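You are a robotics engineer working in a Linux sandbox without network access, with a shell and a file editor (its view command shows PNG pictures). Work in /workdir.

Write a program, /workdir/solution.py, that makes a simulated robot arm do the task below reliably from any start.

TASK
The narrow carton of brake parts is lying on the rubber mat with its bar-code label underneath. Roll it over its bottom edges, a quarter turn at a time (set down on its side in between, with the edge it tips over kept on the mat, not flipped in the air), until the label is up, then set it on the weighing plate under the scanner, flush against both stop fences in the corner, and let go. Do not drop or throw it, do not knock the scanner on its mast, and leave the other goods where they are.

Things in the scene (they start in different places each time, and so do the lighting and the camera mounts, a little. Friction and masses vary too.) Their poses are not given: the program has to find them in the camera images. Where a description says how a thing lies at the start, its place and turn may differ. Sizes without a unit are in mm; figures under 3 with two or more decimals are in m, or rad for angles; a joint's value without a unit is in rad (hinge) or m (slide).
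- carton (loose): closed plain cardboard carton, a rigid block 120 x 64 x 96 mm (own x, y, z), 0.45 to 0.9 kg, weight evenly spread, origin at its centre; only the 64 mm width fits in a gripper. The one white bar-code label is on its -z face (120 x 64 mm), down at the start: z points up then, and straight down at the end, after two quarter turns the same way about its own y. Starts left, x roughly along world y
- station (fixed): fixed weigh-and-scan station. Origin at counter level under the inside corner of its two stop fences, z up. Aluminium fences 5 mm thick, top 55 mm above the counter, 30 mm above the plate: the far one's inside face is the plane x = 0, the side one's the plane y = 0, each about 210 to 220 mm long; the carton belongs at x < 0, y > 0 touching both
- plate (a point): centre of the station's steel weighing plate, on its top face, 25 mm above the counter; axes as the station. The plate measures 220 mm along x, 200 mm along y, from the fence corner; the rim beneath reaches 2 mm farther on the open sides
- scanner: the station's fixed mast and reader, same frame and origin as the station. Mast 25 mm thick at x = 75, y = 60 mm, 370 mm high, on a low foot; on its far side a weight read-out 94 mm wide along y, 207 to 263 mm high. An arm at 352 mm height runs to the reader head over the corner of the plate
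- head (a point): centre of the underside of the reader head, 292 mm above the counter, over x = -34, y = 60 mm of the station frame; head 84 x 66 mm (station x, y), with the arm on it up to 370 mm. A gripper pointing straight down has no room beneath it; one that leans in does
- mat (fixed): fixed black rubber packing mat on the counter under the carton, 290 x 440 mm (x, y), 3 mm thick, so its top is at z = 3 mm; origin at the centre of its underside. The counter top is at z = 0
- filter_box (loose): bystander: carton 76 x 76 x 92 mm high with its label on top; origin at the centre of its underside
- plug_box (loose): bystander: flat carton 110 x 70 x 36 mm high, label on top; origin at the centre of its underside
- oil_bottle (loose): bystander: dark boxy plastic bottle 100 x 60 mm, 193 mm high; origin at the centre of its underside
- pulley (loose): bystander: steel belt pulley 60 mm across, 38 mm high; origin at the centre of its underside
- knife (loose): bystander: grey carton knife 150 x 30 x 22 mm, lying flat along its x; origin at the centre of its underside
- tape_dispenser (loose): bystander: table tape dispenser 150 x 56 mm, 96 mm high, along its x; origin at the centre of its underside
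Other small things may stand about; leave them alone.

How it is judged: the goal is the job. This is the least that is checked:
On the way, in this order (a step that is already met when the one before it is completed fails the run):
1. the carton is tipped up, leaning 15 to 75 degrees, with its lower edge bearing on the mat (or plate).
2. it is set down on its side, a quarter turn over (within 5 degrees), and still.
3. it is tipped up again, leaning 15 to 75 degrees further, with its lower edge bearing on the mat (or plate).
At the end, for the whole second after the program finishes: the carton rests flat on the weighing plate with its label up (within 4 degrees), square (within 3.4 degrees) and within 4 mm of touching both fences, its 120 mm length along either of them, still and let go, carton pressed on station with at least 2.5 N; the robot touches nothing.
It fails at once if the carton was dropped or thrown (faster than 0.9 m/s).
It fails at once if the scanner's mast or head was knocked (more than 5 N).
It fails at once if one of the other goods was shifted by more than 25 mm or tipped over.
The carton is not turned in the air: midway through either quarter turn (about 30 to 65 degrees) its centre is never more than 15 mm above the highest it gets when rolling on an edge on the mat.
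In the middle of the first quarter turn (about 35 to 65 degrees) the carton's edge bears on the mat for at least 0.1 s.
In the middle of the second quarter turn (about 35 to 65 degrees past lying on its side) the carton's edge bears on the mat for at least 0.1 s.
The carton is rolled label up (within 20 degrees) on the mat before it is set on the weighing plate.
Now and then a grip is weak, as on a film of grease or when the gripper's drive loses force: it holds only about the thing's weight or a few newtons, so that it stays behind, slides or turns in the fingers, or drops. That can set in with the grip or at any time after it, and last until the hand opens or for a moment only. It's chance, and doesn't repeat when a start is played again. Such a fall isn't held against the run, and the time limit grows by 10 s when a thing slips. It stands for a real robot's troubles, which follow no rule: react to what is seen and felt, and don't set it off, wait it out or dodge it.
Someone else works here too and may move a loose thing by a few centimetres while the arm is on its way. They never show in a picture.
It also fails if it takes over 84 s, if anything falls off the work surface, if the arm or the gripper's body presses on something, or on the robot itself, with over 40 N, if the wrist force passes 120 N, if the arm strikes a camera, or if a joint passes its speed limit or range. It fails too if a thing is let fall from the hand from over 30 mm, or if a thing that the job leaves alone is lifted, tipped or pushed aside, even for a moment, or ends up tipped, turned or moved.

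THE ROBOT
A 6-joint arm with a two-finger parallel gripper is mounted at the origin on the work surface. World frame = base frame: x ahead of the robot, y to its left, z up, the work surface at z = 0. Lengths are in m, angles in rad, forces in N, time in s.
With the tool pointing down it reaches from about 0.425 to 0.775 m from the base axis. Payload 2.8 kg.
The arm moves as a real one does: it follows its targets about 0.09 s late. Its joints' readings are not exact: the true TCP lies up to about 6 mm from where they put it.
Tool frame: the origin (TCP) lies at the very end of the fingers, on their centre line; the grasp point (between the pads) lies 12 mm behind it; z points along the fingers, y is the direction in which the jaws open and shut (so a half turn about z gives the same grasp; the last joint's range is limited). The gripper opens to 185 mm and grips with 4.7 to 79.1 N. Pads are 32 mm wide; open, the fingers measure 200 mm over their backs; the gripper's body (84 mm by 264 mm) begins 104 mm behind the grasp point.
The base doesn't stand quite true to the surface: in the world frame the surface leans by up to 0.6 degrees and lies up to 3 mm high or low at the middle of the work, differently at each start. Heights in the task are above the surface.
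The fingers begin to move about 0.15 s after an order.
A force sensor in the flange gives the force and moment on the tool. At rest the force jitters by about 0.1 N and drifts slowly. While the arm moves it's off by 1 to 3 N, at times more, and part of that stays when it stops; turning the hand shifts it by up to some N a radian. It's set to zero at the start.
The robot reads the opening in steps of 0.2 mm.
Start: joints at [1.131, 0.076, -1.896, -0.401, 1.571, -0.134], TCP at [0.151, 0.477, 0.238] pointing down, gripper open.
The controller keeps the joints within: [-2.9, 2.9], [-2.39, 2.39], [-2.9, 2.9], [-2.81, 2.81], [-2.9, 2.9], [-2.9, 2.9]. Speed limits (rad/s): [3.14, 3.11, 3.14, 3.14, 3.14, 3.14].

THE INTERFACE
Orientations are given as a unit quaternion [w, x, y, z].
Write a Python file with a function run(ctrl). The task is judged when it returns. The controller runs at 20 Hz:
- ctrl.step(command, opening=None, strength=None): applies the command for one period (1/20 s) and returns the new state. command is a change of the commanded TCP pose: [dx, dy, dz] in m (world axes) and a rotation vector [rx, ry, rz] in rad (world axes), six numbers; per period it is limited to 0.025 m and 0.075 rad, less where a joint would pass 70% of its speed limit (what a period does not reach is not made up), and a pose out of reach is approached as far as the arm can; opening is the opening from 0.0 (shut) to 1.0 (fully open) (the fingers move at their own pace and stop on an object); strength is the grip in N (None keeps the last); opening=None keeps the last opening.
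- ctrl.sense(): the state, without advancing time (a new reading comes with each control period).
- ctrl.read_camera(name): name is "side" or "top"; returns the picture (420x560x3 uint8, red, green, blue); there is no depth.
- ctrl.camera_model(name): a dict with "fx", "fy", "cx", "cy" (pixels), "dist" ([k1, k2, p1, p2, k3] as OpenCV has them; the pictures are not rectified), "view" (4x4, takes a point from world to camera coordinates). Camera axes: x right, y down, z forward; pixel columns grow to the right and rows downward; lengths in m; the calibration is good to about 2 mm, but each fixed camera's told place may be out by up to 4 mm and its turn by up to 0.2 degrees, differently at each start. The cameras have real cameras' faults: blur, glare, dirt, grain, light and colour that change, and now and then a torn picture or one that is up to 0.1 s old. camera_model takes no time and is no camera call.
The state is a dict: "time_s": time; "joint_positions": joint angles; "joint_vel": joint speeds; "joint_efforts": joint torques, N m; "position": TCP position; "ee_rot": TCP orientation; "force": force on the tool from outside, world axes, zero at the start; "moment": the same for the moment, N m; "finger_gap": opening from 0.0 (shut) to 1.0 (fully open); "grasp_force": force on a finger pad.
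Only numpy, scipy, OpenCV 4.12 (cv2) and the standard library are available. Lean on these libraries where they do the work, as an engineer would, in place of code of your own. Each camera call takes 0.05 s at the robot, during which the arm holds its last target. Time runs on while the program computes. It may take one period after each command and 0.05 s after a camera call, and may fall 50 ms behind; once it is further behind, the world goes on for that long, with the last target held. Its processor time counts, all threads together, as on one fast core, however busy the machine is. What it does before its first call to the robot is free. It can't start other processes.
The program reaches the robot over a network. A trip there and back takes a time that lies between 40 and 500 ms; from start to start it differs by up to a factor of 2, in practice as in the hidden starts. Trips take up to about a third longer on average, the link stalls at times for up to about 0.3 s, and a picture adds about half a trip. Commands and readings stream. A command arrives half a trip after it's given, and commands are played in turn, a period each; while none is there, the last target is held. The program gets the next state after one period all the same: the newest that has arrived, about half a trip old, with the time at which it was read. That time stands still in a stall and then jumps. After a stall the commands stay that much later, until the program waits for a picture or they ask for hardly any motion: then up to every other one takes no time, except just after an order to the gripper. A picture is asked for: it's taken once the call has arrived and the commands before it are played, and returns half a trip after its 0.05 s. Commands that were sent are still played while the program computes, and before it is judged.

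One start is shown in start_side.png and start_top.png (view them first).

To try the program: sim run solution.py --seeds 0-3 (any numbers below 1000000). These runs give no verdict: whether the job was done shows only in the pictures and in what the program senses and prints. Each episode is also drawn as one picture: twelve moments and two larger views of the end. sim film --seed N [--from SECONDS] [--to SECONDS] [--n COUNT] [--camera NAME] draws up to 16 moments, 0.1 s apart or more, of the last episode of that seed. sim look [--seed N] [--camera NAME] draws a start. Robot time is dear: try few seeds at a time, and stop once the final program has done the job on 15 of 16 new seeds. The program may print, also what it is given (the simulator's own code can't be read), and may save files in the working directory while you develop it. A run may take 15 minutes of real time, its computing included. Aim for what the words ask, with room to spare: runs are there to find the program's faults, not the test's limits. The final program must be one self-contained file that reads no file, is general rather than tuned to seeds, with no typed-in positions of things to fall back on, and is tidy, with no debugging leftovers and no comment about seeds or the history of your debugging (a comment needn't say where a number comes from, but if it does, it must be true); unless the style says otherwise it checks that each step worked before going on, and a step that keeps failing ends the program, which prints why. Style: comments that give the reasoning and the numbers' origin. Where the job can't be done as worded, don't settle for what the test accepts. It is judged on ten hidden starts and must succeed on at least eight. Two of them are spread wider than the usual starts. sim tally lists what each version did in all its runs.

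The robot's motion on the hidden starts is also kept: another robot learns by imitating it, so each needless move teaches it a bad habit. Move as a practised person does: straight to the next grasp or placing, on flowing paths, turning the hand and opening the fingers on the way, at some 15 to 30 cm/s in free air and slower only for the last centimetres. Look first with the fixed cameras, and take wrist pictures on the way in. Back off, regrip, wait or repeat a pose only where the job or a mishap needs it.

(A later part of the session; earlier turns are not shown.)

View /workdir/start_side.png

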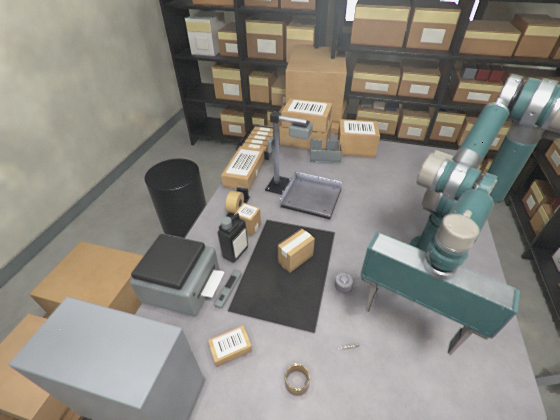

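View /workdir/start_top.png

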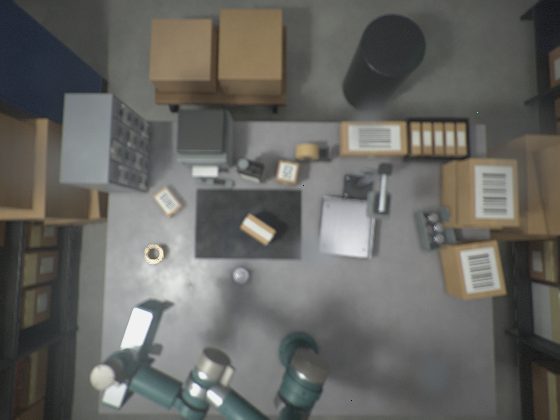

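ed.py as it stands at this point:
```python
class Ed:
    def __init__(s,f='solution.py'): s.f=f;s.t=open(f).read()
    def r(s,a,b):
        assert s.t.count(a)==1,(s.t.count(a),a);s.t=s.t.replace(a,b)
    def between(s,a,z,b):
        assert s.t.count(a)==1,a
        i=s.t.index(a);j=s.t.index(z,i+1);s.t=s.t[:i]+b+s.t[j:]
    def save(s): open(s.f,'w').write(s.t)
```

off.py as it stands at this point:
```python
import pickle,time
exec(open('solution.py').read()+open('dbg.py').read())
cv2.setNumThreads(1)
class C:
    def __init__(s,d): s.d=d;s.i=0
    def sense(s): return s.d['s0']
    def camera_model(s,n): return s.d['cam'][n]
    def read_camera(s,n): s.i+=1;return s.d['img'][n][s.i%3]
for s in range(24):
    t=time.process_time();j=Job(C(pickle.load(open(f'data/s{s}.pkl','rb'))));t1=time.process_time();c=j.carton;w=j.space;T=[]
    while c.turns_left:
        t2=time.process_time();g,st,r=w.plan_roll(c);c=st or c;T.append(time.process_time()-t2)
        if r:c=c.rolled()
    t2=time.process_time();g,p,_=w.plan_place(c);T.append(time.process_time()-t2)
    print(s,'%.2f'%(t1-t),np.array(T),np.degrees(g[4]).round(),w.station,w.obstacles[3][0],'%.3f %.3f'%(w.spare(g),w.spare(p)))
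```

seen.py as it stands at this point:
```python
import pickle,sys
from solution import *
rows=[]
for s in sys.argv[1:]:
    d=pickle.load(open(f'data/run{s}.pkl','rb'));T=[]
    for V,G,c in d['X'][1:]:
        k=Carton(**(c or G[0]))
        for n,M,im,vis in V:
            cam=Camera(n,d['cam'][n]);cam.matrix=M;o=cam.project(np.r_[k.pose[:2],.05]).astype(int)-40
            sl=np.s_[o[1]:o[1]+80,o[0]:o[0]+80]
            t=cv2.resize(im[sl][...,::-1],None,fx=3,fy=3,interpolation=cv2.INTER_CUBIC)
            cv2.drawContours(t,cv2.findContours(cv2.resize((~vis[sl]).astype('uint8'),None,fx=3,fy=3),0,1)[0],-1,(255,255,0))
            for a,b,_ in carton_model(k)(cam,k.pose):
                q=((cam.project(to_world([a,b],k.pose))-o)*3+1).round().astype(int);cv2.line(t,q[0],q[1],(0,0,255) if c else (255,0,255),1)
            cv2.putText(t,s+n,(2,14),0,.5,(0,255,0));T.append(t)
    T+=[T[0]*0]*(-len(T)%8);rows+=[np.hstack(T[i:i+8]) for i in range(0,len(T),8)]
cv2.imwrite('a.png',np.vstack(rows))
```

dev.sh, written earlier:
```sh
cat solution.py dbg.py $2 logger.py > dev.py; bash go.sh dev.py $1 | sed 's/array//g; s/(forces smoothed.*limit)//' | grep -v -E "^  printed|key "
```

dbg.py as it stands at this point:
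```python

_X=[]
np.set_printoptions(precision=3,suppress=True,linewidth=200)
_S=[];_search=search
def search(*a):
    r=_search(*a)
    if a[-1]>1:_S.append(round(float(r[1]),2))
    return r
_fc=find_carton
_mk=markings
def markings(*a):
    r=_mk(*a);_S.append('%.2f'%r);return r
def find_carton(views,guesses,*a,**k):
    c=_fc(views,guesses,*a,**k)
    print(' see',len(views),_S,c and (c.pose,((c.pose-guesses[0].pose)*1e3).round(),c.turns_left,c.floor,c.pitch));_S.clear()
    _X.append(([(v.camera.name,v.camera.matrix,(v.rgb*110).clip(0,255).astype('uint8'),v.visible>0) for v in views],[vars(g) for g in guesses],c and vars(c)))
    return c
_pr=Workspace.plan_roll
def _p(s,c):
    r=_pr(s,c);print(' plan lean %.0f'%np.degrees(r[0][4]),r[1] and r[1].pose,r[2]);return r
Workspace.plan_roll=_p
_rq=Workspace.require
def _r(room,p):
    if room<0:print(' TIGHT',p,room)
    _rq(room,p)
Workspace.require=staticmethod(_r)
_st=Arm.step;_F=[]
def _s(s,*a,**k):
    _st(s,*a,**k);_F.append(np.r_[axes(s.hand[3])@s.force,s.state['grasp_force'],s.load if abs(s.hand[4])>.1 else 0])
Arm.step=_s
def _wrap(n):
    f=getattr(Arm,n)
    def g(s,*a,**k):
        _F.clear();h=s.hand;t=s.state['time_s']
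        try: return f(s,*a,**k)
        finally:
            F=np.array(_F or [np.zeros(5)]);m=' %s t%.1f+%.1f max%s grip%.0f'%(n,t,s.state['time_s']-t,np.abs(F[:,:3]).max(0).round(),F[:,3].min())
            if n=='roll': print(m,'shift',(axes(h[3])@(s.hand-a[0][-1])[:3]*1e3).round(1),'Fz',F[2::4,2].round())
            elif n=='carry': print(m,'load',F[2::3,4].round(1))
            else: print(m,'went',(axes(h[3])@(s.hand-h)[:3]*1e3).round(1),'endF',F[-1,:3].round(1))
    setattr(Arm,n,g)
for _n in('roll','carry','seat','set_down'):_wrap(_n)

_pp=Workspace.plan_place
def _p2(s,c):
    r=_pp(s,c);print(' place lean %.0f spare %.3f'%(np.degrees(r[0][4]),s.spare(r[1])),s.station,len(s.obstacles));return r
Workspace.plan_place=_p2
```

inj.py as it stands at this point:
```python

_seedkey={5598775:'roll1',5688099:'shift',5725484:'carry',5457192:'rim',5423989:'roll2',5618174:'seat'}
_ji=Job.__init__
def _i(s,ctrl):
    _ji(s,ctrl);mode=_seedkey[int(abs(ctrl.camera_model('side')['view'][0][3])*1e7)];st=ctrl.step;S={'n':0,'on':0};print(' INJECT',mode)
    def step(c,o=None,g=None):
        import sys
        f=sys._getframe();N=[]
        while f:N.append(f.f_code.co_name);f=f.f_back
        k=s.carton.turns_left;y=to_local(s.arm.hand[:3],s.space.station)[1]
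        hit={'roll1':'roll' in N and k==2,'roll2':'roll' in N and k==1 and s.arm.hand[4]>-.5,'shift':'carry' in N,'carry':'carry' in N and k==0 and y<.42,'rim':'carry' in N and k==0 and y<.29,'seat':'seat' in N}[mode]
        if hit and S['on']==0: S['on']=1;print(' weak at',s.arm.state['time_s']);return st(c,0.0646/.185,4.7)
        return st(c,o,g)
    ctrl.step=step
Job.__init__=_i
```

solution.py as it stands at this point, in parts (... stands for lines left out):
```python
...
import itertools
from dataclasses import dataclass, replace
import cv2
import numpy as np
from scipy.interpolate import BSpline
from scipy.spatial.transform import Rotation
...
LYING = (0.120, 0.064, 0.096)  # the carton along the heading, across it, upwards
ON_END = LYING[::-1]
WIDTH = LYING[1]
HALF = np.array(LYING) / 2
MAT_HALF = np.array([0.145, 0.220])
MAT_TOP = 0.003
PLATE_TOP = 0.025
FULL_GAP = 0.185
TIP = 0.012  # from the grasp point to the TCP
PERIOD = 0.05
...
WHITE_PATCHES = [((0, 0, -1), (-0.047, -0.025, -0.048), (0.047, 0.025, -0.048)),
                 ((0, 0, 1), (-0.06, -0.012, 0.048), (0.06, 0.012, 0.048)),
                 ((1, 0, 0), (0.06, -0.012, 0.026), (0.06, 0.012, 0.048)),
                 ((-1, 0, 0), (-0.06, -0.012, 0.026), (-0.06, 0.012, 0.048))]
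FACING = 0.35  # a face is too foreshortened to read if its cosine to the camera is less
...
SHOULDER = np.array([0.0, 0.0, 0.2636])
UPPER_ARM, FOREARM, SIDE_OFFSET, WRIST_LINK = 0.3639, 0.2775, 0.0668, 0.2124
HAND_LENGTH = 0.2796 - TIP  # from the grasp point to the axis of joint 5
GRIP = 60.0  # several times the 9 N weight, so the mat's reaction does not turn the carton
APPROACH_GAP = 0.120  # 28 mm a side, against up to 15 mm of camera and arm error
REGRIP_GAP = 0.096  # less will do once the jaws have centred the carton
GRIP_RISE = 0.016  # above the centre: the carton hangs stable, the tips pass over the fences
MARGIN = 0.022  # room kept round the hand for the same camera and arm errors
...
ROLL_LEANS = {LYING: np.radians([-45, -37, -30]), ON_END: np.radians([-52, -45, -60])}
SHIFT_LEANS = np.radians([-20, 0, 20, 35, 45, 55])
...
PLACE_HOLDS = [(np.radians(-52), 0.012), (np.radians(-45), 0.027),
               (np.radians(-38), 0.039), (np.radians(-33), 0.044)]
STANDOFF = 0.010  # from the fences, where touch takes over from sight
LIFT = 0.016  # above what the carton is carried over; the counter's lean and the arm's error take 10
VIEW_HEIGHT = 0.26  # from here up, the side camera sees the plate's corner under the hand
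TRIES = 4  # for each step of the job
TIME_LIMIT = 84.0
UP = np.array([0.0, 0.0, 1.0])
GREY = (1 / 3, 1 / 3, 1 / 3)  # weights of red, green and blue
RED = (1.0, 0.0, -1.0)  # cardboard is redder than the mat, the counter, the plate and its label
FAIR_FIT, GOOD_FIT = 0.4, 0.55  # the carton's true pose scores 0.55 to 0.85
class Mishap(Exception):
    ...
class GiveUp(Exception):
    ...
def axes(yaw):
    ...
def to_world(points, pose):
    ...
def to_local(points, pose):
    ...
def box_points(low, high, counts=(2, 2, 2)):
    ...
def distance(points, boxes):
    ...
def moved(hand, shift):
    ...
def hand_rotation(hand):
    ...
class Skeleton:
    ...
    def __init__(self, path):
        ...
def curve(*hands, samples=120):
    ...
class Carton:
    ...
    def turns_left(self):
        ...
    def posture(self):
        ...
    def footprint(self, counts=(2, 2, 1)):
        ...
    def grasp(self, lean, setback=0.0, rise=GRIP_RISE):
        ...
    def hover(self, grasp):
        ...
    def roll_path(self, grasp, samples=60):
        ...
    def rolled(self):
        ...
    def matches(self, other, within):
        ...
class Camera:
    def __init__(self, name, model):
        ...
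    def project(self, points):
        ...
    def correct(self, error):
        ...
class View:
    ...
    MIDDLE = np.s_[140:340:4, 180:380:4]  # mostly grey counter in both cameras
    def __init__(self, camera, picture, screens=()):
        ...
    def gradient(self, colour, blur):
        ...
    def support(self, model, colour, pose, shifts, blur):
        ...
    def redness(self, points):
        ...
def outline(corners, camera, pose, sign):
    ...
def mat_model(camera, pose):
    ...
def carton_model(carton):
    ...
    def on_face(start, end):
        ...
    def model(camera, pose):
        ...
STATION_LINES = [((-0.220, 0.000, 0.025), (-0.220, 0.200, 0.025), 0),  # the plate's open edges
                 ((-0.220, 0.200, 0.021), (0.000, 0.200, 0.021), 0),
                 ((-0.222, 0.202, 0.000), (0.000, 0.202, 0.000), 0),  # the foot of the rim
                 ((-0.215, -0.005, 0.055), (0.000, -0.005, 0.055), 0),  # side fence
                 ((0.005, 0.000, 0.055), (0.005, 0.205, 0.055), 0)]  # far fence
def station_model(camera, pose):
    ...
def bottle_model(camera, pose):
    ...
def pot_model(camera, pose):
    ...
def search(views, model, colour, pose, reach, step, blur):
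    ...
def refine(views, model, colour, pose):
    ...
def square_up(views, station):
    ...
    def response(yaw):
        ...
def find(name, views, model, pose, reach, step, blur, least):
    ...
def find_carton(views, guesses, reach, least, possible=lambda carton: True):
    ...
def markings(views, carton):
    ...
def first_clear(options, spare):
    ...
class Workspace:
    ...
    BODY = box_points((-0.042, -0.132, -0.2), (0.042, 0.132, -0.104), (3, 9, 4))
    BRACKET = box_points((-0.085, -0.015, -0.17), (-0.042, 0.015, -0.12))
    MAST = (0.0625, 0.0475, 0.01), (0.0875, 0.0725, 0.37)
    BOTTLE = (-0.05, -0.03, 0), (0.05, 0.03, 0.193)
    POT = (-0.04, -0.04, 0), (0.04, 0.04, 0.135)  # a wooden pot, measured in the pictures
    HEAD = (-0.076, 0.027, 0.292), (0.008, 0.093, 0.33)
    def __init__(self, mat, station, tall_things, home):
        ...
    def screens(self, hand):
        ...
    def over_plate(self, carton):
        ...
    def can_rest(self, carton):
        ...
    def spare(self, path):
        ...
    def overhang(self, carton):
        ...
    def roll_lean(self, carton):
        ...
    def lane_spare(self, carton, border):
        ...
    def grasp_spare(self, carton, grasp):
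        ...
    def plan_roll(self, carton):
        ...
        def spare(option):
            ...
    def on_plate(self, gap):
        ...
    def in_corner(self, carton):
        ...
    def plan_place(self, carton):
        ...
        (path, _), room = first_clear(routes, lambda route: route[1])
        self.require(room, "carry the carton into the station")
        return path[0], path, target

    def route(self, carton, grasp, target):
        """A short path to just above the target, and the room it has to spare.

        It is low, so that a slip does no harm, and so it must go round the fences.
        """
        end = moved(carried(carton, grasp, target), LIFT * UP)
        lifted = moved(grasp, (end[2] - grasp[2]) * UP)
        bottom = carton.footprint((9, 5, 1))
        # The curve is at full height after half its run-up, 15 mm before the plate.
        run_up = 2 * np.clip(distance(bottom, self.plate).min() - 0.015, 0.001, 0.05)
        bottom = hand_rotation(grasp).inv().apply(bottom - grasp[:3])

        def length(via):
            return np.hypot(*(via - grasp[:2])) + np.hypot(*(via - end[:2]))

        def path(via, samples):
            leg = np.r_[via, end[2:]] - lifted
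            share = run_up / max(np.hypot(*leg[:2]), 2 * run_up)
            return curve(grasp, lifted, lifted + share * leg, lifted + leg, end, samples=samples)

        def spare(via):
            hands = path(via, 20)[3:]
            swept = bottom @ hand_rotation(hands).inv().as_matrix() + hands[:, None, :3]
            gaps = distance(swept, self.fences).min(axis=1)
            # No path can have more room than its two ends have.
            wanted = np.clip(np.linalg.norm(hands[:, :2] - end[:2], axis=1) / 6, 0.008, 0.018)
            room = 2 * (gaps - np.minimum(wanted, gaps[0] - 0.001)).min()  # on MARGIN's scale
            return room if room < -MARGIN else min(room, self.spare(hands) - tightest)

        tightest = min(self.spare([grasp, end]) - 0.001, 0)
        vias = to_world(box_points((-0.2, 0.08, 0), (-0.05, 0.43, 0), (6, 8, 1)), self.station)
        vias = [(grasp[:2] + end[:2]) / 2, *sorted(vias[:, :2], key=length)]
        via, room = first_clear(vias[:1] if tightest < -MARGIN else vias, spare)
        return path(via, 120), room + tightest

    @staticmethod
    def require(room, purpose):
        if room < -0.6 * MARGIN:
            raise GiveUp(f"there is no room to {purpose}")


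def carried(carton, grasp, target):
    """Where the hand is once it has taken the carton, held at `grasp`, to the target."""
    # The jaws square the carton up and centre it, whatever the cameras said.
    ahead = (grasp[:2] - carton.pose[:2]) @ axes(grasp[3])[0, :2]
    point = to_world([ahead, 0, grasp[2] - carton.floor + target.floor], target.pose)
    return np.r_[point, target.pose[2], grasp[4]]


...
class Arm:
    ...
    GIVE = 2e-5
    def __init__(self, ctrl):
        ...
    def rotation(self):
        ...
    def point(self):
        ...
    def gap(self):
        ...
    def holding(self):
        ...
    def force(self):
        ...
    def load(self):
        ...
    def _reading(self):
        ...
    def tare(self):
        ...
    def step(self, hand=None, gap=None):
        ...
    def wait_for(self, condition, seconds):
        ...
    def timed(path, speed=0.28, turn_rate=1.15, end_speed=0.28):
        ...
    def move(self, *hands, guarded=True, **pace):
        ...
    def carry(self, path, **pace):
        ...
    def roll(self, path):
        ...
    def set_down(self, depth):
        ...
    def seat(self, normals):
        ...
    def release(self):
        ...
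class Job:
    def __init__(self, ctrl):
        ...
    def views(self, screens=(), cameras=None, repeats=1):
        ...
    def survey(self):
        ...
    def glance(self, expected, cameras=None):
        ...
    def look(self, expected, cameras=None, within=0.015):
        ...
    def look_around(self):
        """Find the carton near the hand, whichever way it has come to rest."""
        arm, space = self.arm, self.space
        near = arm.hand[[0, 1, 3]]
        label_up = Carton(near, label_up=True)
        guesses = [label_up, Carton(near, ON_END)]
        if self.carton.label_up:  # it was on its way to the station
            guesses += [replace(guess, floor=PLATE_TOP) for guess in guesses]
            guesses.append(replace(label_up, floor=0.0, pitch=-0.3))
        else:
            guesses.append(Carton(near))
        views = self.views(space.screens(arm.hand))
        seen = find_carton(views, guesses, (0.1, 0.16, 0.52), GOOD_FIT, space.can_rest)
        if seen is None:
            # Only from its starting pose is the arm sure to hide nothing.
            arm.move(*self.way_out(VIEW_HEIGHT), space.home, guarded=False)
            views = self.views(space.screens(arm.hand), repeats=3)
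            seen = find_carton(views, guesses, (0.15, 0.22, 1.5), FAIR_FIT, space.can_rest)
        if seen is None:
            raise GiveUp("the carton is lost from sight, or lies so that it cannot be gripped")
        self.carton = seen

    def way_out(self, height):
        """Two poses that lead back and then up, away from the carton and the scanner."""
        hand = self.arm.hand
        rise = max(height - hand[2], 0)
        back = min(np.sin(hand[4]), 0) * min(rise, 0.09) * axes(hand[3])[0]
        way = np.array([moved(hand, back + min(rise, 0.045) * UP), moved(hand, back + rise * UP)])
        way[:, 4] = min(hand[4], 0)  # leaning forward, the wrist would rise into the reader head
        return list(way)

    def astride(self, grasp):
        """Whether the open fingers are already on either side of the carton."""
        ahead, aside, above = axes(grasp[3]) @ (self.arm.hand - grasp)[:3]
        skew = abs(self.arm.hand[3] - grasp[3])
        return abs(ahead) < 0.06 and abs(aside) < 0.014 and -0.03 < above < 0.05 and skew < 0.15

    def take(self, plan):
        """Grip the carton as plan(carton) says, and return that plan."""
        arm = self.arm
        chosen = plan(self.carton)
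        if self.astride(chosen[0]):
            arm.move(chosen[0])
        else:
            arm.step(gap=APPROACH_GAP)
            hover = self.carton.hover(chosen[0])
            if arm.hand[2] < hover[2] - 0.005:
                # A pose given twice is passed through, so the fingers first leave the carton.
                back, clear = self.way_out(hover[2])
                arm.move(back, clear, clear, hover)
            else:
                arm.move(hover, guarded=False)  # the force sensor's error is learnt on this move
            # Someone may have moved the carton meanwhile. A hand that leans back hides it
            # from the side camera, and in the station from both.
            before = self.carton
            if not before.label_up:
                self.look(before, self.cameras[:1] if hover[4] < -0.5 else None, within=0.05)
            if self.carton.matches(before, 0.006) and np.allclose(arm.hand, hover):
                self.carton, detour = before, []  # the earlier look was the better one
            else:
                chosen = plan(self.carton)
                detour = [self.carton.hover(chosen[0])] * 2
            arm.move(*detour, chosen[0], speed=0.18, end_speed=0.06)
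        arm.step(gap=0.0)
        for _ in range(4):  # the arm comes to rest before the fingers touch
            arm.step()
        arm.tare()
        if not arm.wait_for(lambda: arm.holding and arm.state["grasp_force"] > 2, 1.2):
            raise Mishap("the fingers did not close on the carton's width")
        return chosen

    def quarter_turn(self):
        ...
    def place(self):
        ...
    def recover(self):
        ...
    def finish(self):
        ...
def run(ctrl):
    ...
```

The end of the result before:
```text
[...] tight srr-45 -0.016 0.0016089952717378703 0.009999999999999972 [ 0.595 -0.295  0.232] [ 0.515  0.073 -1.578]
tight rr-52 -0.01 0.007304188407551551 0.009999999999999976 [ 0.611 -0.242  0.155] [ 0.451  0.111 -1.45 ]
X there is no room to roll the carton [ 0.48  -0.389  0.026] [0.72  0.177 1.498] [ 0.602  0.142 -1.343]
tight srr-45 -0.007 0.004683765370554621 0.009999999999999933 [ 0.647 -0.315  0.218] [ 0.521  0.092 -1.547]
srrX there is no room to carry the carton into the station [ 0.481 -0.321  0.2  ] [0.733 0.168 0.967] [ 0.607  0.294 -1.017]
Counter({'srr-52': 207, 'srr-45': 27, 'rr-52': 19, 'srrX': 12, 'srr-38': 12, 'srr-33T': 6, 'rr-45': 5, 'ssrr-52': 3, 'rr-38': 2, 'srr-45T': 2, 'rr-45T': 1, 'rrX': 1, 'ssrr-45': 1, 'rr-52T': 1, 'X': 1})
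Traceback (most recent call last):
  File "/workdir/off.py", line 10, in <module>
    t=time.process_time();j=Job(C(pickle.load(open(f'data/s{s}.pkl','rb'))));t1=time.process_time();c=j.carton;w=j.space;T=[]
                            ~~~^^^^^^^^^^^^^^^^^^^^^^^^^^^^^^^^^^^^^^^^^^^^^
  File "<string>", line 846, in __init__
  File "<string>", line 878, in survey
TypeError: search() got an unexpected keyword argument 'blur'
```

```bash
cd /workdir; python3 - <<'E'
from ed import Ed
e=Ed()
e.between("    def way_out","    def astride","")
e.r("def carried(",'''def way_out(hand, height):
    """Two poses that lead back and then up, away from the carton and the scanner."""
    rise = max(height - hand[2], 0)
    back = -min(rise, 0.065) * axes(hand[3])[0] * (hand[4] < -0.3)
    way = np.array([moved(hand, back + rise / 2 * UP), moved(hand, back + rise * UP)])
    way[:, 4] = min(hand[4], 0)  # leaning forward, the wrist would rise into the reader head
    return list(way)


def carried(''')
e.t=e.t.replace("self.way_out(","way_out(arm.hand, ")
e.r("        lifted = moved(grasp, (end[2] - grasp[2]) * UP)\n","")
e.r("return np.hypot(*(via - grasp[:2])) + np.hypot(*(via - end[:2]))","return np.linalg.norm(via - grasp[:3]) + np.linalg.norm(via - end[:3])")
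e.r("            leg = np.r_[via, end[2:]] - lifted\n","            lifted = moved(grasp, (via[2] - grasp[2]) * UP)\n            leg = np.r_[via, end[3:]] - lifted\n")
e.between("        tightest = min(","        via, room =",'''        seated = carried(carton, grasp, self.on_plate(0.0))
        leaving = curve(seated, *way_out(seated, VIEW_HEIGHT), samples=6)
        tightest = min(self.spare([grasp, end, *leaving]) - 0.001, 0)
        vias = box_points((-0.17, 0.08, end[2]), (-0.05, 0.38, end[2]), (5, 7, 1))
        vias = sorted(to_world(vias, self.station), key=length)
        vias = [np.r_[(grasp[:2] + end[:2]) / 2, end[2]], *vias, *(vias + 0.05 * UP)]
''')
e.r("It is low, so that a slip does no harm, and so it must go round the fences.","A low path round the fences is preferred to one over them: there a slip does no harm.")
e.r("np.linalg.norm(hands[:, :2] - end[:2], axis=1) / 6","np.linalg.norm(hands[:, :2] - end[:2], axis=1) / 8")
e.save()
e=Ed('dbg.py');e.r("def search(*a):\n    r=_search(*a)\n    if a[-1]>1","def search(*a,**k):\n    r=_search(*a,**k)\n    if k or a[-1]>1");e.save()
e=Ed('mc.txt');e.r("J.way_out(","way_out(h,");e.save()
E
export OMP_NUM_THREADS=1; python3 - < mc.txt; python3 off.py | sed 's/array//g' | grep -v -E "plan lean|place lean" | cut -c1-65 | paste - -
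```

```text
srrX there is no room to carry the carton into the station [ 0.463 -0.265  0.25 ] [0.758 0.162 1.475] [ 0.588  0.326 -1.598]
X there is no room to roll the carton [ 0.48  -0.389  0.026] [0.72  0.177 1.498] [ 0.602  0.142 -1.343]
Counter({'srr-52': 207, 'srr-45': 32, 'srr-38': 21, 'rr-52': 20, 'rr-45': 5, 'rr-38': 4, 'srr-38T': 3, 'ssrr-52': 3, 'srrX': 1, 'srr-33': 1, 'srr-33T': 1, 'ssrr-45': 1, 'X': 1})
 see 2 [0.66, 0.47, 0.38, 0.13, 0.8, '0.85'] (([ 0.483,  0.33 , -	0 1.23 [0.011 0.008 0.035] -52.0 [ 0.588 -0.389 -0.202] [0.735 0.
 see 2 [0.7, 0.48, 0.34, 0.15, 0.84, '0.81'] (([ 0.465,  0.162, -	1 1.15 [0.188 0.006 0.02 ] -52.0 [ 0.61  -0.314  0.177] [0.708 0.
 see 2 [0.7, 0.46, 0.3, 0.84, 0.76, '0.86'] (([ 0.521,  0.338, -1	2 1.06 [0.027 0.006 0.03 ] -45.0 [ 0.597 -0.393  0.005] [0.716 0.
 see 2 [0.68, 0.46, 0.31, 0.86, 0.73, '0.80'] (([ 0.511,  0.196, 	3 1.17 [0.324 0.012 0.045] -52.0 [ 0.625 -0.264  0.034] [0.718 0.
 see 2 [0.7, 0.48, 0.28, 0.17, 0.68, '0.73'] (([ 0.426,  0.309, -	4 1.02 [0.017 0.006 0.021] -52.0 [ 0.536 -0.319 -0.166] [0.853 0.
 see 2 [0.71, 0.48, 0.37, 0.28, 0.7, '0.53'] (([ 0.448,  0.287, -	5 1.00 [0.007 0.006 0.032] -52.0 [ 0.524 -0.297  0.125] [0.767 0.
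 see 2 [0.67, 0.48, 0.35, 0.15, 0.73, '0.84'] (([ 0.467,  0.348, 	6 1.06 [0.008 0.005 0.04 ] -52.0 [ 0.502 -0.256 -0.041] [0.711 0.
 see 2 [0.7, 0.52, 0.39, 0.21, 0.81, '0.83'] (([ 0.532,  0.209, -	7 1.04 [0.188 0.005 0.021] -52.0 [ 0.584 -0.35  -0.101] [ 0.727  
 see 2 [0.7, 0.52, 0.37, 0.24, 0.83, '0.80'] (([ 0.515,  0.237, -	8 1.01 [0.099 0.006 0.037] -52.0 [ 0.527 -0.357 -0.027] [0.758 0.
 see 2 [0.63, 0.46, 0.34, 0.84, 0.64, '0.76'] (([ 0.425,  0.15 , 	9 1.08 [0.188 0.008 0.075] -52.0 [ 0.644 -0.289 -0.147] [0.729 0.
 see 2 [0.67, 0.46, 0.29, 0.86, 0.83, '0.88'] (([ 0.528,  0.317, 	10 1.08 [0.029 0.006 0.092] -52.0 [ 0.634 -0.289 -0.137] [0.734 0
 see 2 [0.64, 0.35, 0.36, 0.16, 0.67, '0.66'] (([ 0.581,  0.303, 	11 0.99 [0.21  0.01  0.031] -52.0 [ 0.485 -0.403 -0.19 ] [0.726 0
 see 2 [0.73, 0.56, 0.32, 0.2, 0.82, '0.86'] (([ 0.437,  0.167, -	12 1.29 [0.238 0.009 0.032] -52.0 [ 0.586 -0.311 -0.123] [0.72  0
 see 2 [0.73, 0.51, 0.41, 0.18, 0.76, '0.84'] (([ 0.532,  0.248, 	13 1.16 [0.244 0.01  0.067] -52.0 [ 0.523 -0.318 -0.049] [0.726 0
 see 2 [0.63, 0.45, 0.35, 0.84, 0.76, '0.85'] (([ 0.509,  0.321, 	14 1.15 [0.023 0.005 0.022] -52.0 [ 0.652 -0.272  0.11 ] [0.757 0
 see 2 [0.67, 0.51, 0.3, 0.17, 0.83, '0.83'] (([ 0.584,  0.205, -	15 1.06 [0.282 0.011 0.007 0.04 ] -52.0 [ 0.574 -0.353 -0.099] [0
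 see 2 [0.73, 0.55, 0.27, 0.1, 0.76, '0.81'] (([ 0.457,  0.181, -	16 1.14 [0.159 0.005 0.019] -52.0 [ 0.582 -0.369 -0.068] [0.728 0
 see 2 [0.72, 0.47, 0.4, 0.16, 0.76, '0.84'] (([ 0.503,  0.27 , -	17 1.07 [0.007 0.005 0.02 ] -52.0 [ 0.559 -0.349 -0.058] [0.749 0
 see 2 [0.73, 0.5, 0.28, 0.15, 0.79, '0.89'] (([ 0.47 ,  0.273, -	18 1.02 [0.03  0.005 0.02 ] -52.0 [ 0.493 -0.34  -0.169] [0.871 0
 see 2 [0.69, 0.52, 0.34, 0.16, 0.81, '0.85'] (([ 0.461,  0.204, 	19 1.12 [0.578 0.025 0.039] -52.0 [ 0.504 -0.262 -0.18 ] [0.722 0
 see 2 [0.67, 0.49, 0.36, 0.23, 0.79, '0.82'] (([ 0.55 ,  0.206, 	20 1.65 [0.314 0.01  0.056] -52.0 [ 0.507 -0.331  0.002] [0.752 0
 see 2 [0.71, 0.5, 0.43, 0.13, 0.74, '0.83'] (([ 0.43 ,  0.244, -	21 1.09 [0.047 0.005 0.021] -52.0 [ 0.584 -0.397 -0.159] [0.733 0
 see 2 [0.63, 0.5, 0.36, 0.9, 0.78, '0.82'] (([ 0.439,  0.291, -1	22 1.44 [0.077 0.01  0.037] -52.0 [ 0.65  -0.265 -0.015] [0.732 0
 see 2 [0.69, 0.48, 0.33, 0.87, 0.83, '0.86'] (([ 0.545,  0.215, 	23 1.39 [0.339 0.01  0.105] -52.0 [ 0.619 -0.328 -0.159] [0.726 0
```

```bash
cd /workdir; sed -i 's/return abs(ahead) < 0.06 /return abs(ahead) < 0.08 /' solution.py
(echo 'PLACE_HOLDS=PLACE_HOLDS[3:];PLACE_LEAN=np.radians(-52)'; cat probe_gap.py) > up.py; bash dev.sh 33 up.py | cut -c1-260 | tail -n 14; grep -E "^seed|peaks" run.log
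sed -i "s/y<.29/y<.335/; s/5725484:'carry'/5725484:'rim'/" inj.py;  bash dev.sh 2-3 inj.py | cut -c1-230 | grep -v -E " roll t|plan lean"; python3 seen.py 2 3
```

View /workdir/a.png

```text
     see 2 [0.85, '0.83'] (([ 0.452,  0.182, -1.571]), ([-1., -2.,  0.]), 1, 0.003, 0.0)
     plan lean -52 None True
     roll t11.2+2.5 max[ 4.  9. 19.] grip60 shift [-0.4 -0.3 -2.5] Fz [-3. 15.  1.  6. 15. 12.  8. -2. 10. 12.  4.  3.]
     see 2 [0.74, '0.82'] (([ 0.451,  0.076, -1.578]), ([-2.,  2., -7.]), 0, 0.003, 0.0)
     place lean -33 spare 0.006 [ 0.516 -0.389  0.079] 6
     carry t16.1+2.2 max[ 4.  5. 11.] grip60 load [-2.1 14.1 11.4 10.1 11.  10.8 11.  11.2 10.6 11.  10.6 10.6  9.6  9.3  9.9]
     set_down t18.4+0.4 max[4. 2. 9.] grip60 went [ 0.   0.  -3.9] endF [-4.3 -1.5  9. ]
     seat t18.8+1.8 max[23. 15. 13.] grip60 went [15.3 12.9  0.5] endF [-22.7 -13.    7.6]
     see 2 [0.68, '0.89'] (([ 0.478, -0.328, -1.499]), ([-2.,  4., -7.]), 0, 0.025, 0.0)
     PROBE side fence 5.6:-0.5 5.9:-0.4 6.2:-0.5 6.5:-0.9 6.8:-1.0 7.1:-0.7 7.4:-0.5 7.7:-0.5 8.0:-0.9 8.3:-0.7 8.6:-0.3 8.9:-0.5 9.2:-1.1 9.5:-0.8 9.8:-0.5 10.1:1.1 10.2:2.1 10.4:1.9 10.7:2.4 10.9:5.3 11.1:7.3 11.2:9.1
     PROBE far fence 9.0:0.7 9.3:0.7 9.6:0.9 9.9:0.6 10.2:0.7 10.5:0.3 10.8:0.5 11.1:0.3 11.4:0.4 11.7:0.6 12.0:1.0 12.3:1.2 12.6:0.8 12.9:1.1 13.2:0.7 13.5:0.7 13.7:1.7 13.9:3.2 14.0:5.1 14.2:6.9 14.3:7.5 14.5:9.5
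    Done: the carton lies label up against both fences.
seed 33 drawn, picture: /workdir/pics/film_44_33.png
1 run
seed 33: ran (34.11 s, 0.72 s of it while the program computed)
  peaks (forces smoothed over 0.04 s; joint_speed as a share of its limit): {'wrist_N': 39.98, 'joint_speed': 0.5}; upsets: ['carton was moved 18 mm at 2.3 s']
seed 33 drawn, picture: /workdir/pics/film_44_33.png
seed 2: ran (24.82 s, 1.46 s of it while the program computed)
  peaks : {'wrist_N': 16.51, 'joint_speed': 0.53}; upsets: ['carton was moved 19 mm at 2.3 s']
     see 2 [0.7, 0.46, 0.3, 0.84, 0.76, '0.86'] (([ 0.522,  0.337, -1.307]), ([  0., 123., 260.]), 2, 0.003, 0.0)
     INJECT rim
     see 1 [0.66, '0.81'] (([ 0.539,  0.329, -1.333]), ([ 18.,  -8., -26.]), 2, 0.003, 0.0)
     carry t4.6+0.7 max[1. 4. 8.] grip21 load [0.6 1.6 4.2 4.8]
     set_down t5.3+0.4 max[ 6.  7. 13.] grip60 went [ 0.   0.  -1.6] endF [ 6.3 -7.  13.1]
     see 1 [0.61, '0.77'] (([ 0.509,  0.332, -1.6  ]), ([  8.,  -2., -33.]), 2, 0.003, 0.0)
     see 2 [0.75, '0.84'] (([ 0.508,  0.226, -1.574]), ([ 6.,  1., -7.]), 1, 0.003, 0.0)
     see 2 [0.67, '0.81'] (([ 0.514,  0.121, -1.574]), ([6., 3., 0.]), 0, 0.003, 0.0)
     place lean -45 spare 0.009 [ 0.598 -0.393  0.005] 7
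     weak at 17.025
     carry t15.9+1.5 max[4. 2. 8.] grip5 load [ 4.7  8.2  5.3  5.5  5.9  5.9  5.5  4.7  6.2 -1.1]
    During placing, the carton slipped or caught on something.
     set_down t17.4+0.1 max[0. 1. 0.] grip5 went [0.  0.  5.2] endF [ 0.2 -1.   0.2]
     see 2 [0.25, '-0.07', 0.55, '0.42', 0.29, '0.42', 0.58, '0.38', 0.29, '-0.15'] None
     see 2 [0.26, '-0.27', 0.57, '0.49', 0.26, '-0.23', 0.61, '0.39', 0.28, '-0.18'] None
    Stopped: the carton is lost from sight, or lies so that it cannot be gripped.
seed 3: ran (31.25 s, 1.1 s of it while the program computed)
  peaks : {'wrist_N': 23.29, 'joint_speed': 0.51}; upsets: ['carton was moved 25 mm at 2.5 s']
     see 2 [0.68, 0.46, 0.31, 0.86, 0.73, '0.80'] (([ 0.511,  0.196, -1.668]), ([ -4., -14., -97.]), 2, 0.003, 0.0)
     INJECT rim
     see 1 [0.74, '0.83'] (([ 0.497,  0.215, -1.668]), ([-14.,  19.,   0.]), 2, 0.003, 0.0)
     carry t5.2+0.8 max[4. 2. 8.] grip60 load [0.6 4.7 4.2 4.8 6. ]
     set_down t6.0+0.6 max[ 5.  8. 16.] grip60 went [ 0.   0.  -2.6] endF [ 5.3 -8.1 15.9]
     see 1 [0.74, '0.79'] (([ 0.495,  0.294, -1.55 ]), ([ 0.,  4., 21.]), 2, 0.003, 0.0)
     see 2 [0.72, '0.82'] (([ 0.493,  0.181, -1.592]), ([ -3.,  -1., -21.]), 1, 0.003, 0.0)
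     see 2 [0.66, '0.79'] (([ 0.491,  0.074, -1.592]), ([0., 1., 0.]), 0, 0.003, 0.0)
     place lean -52 spare -0.000 [ 0.625 -0.264  0.036] 7
     weak at 17.6667
     carry t17.4+0.9 max[5. 3. 8.] grip0 load [ 0.9  7.3  4.9  5.2  5.3 -0. ]
    During placing, the carton slipped or caught on something.
     set_down t18.3+0.1 max[2. 1. 0.] grip1 went [0.  0.  5.1] endF [-2.3 -0.8  0.4]
     see 2 [0.48, '0.57', 0.4, '-0.35', 0.6, '0.63', 0.44, '-0.01', 0.67, '0.76'] (([ 0.527, -0.044, -1.529]), ([  1., -30.,  21.]), 0, 0.0, -0.3)
     place lean -45 spare -0.003 [ 0.625 -0.264  0.036] 7
     carry t22.5+1.2 max[4. 2. 9.] grip60 load [-0.9  8.1  7.2  5.1  6.3  5.4  5.8  5.7]
     set_down t23.7+1.2 max[1. 5. 7.] grip60 went [  0.    0.  -17.8] endF [-0.9 -4.6  7. ]
     place lean -52 spare 0.002 [ 0.625 -0.264  0.036] 7
     carry t26.1+0.8 max[16.  8.  7.] grip17 load [-1.5  1.1  5.9  5.4 15.4]
     set_down t26.9+0.0 max[20. 10.  4.] grip60 went [0.  0.  0.1] endF [-19.8 -10.    4.3]
     seat t26.9+1.4 max[21. 10. 10.] grip60 went [-4.5 11.9  0.3] endF [ -0.3 -10.1  -2.4]
     see 2 [0.65, '0.79'] (([ 0.59 , -0.206, -1.542]), ([-1., -1., -7.]), 0, 0.025, 0.0)
    Done: the carton lies label up against both fences.
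seed 2 drawn, picture: /workdir/pics/film_46_2.png
seed 3 drawn, picture: /workdir/pics/film_46_3.png
2 run
```

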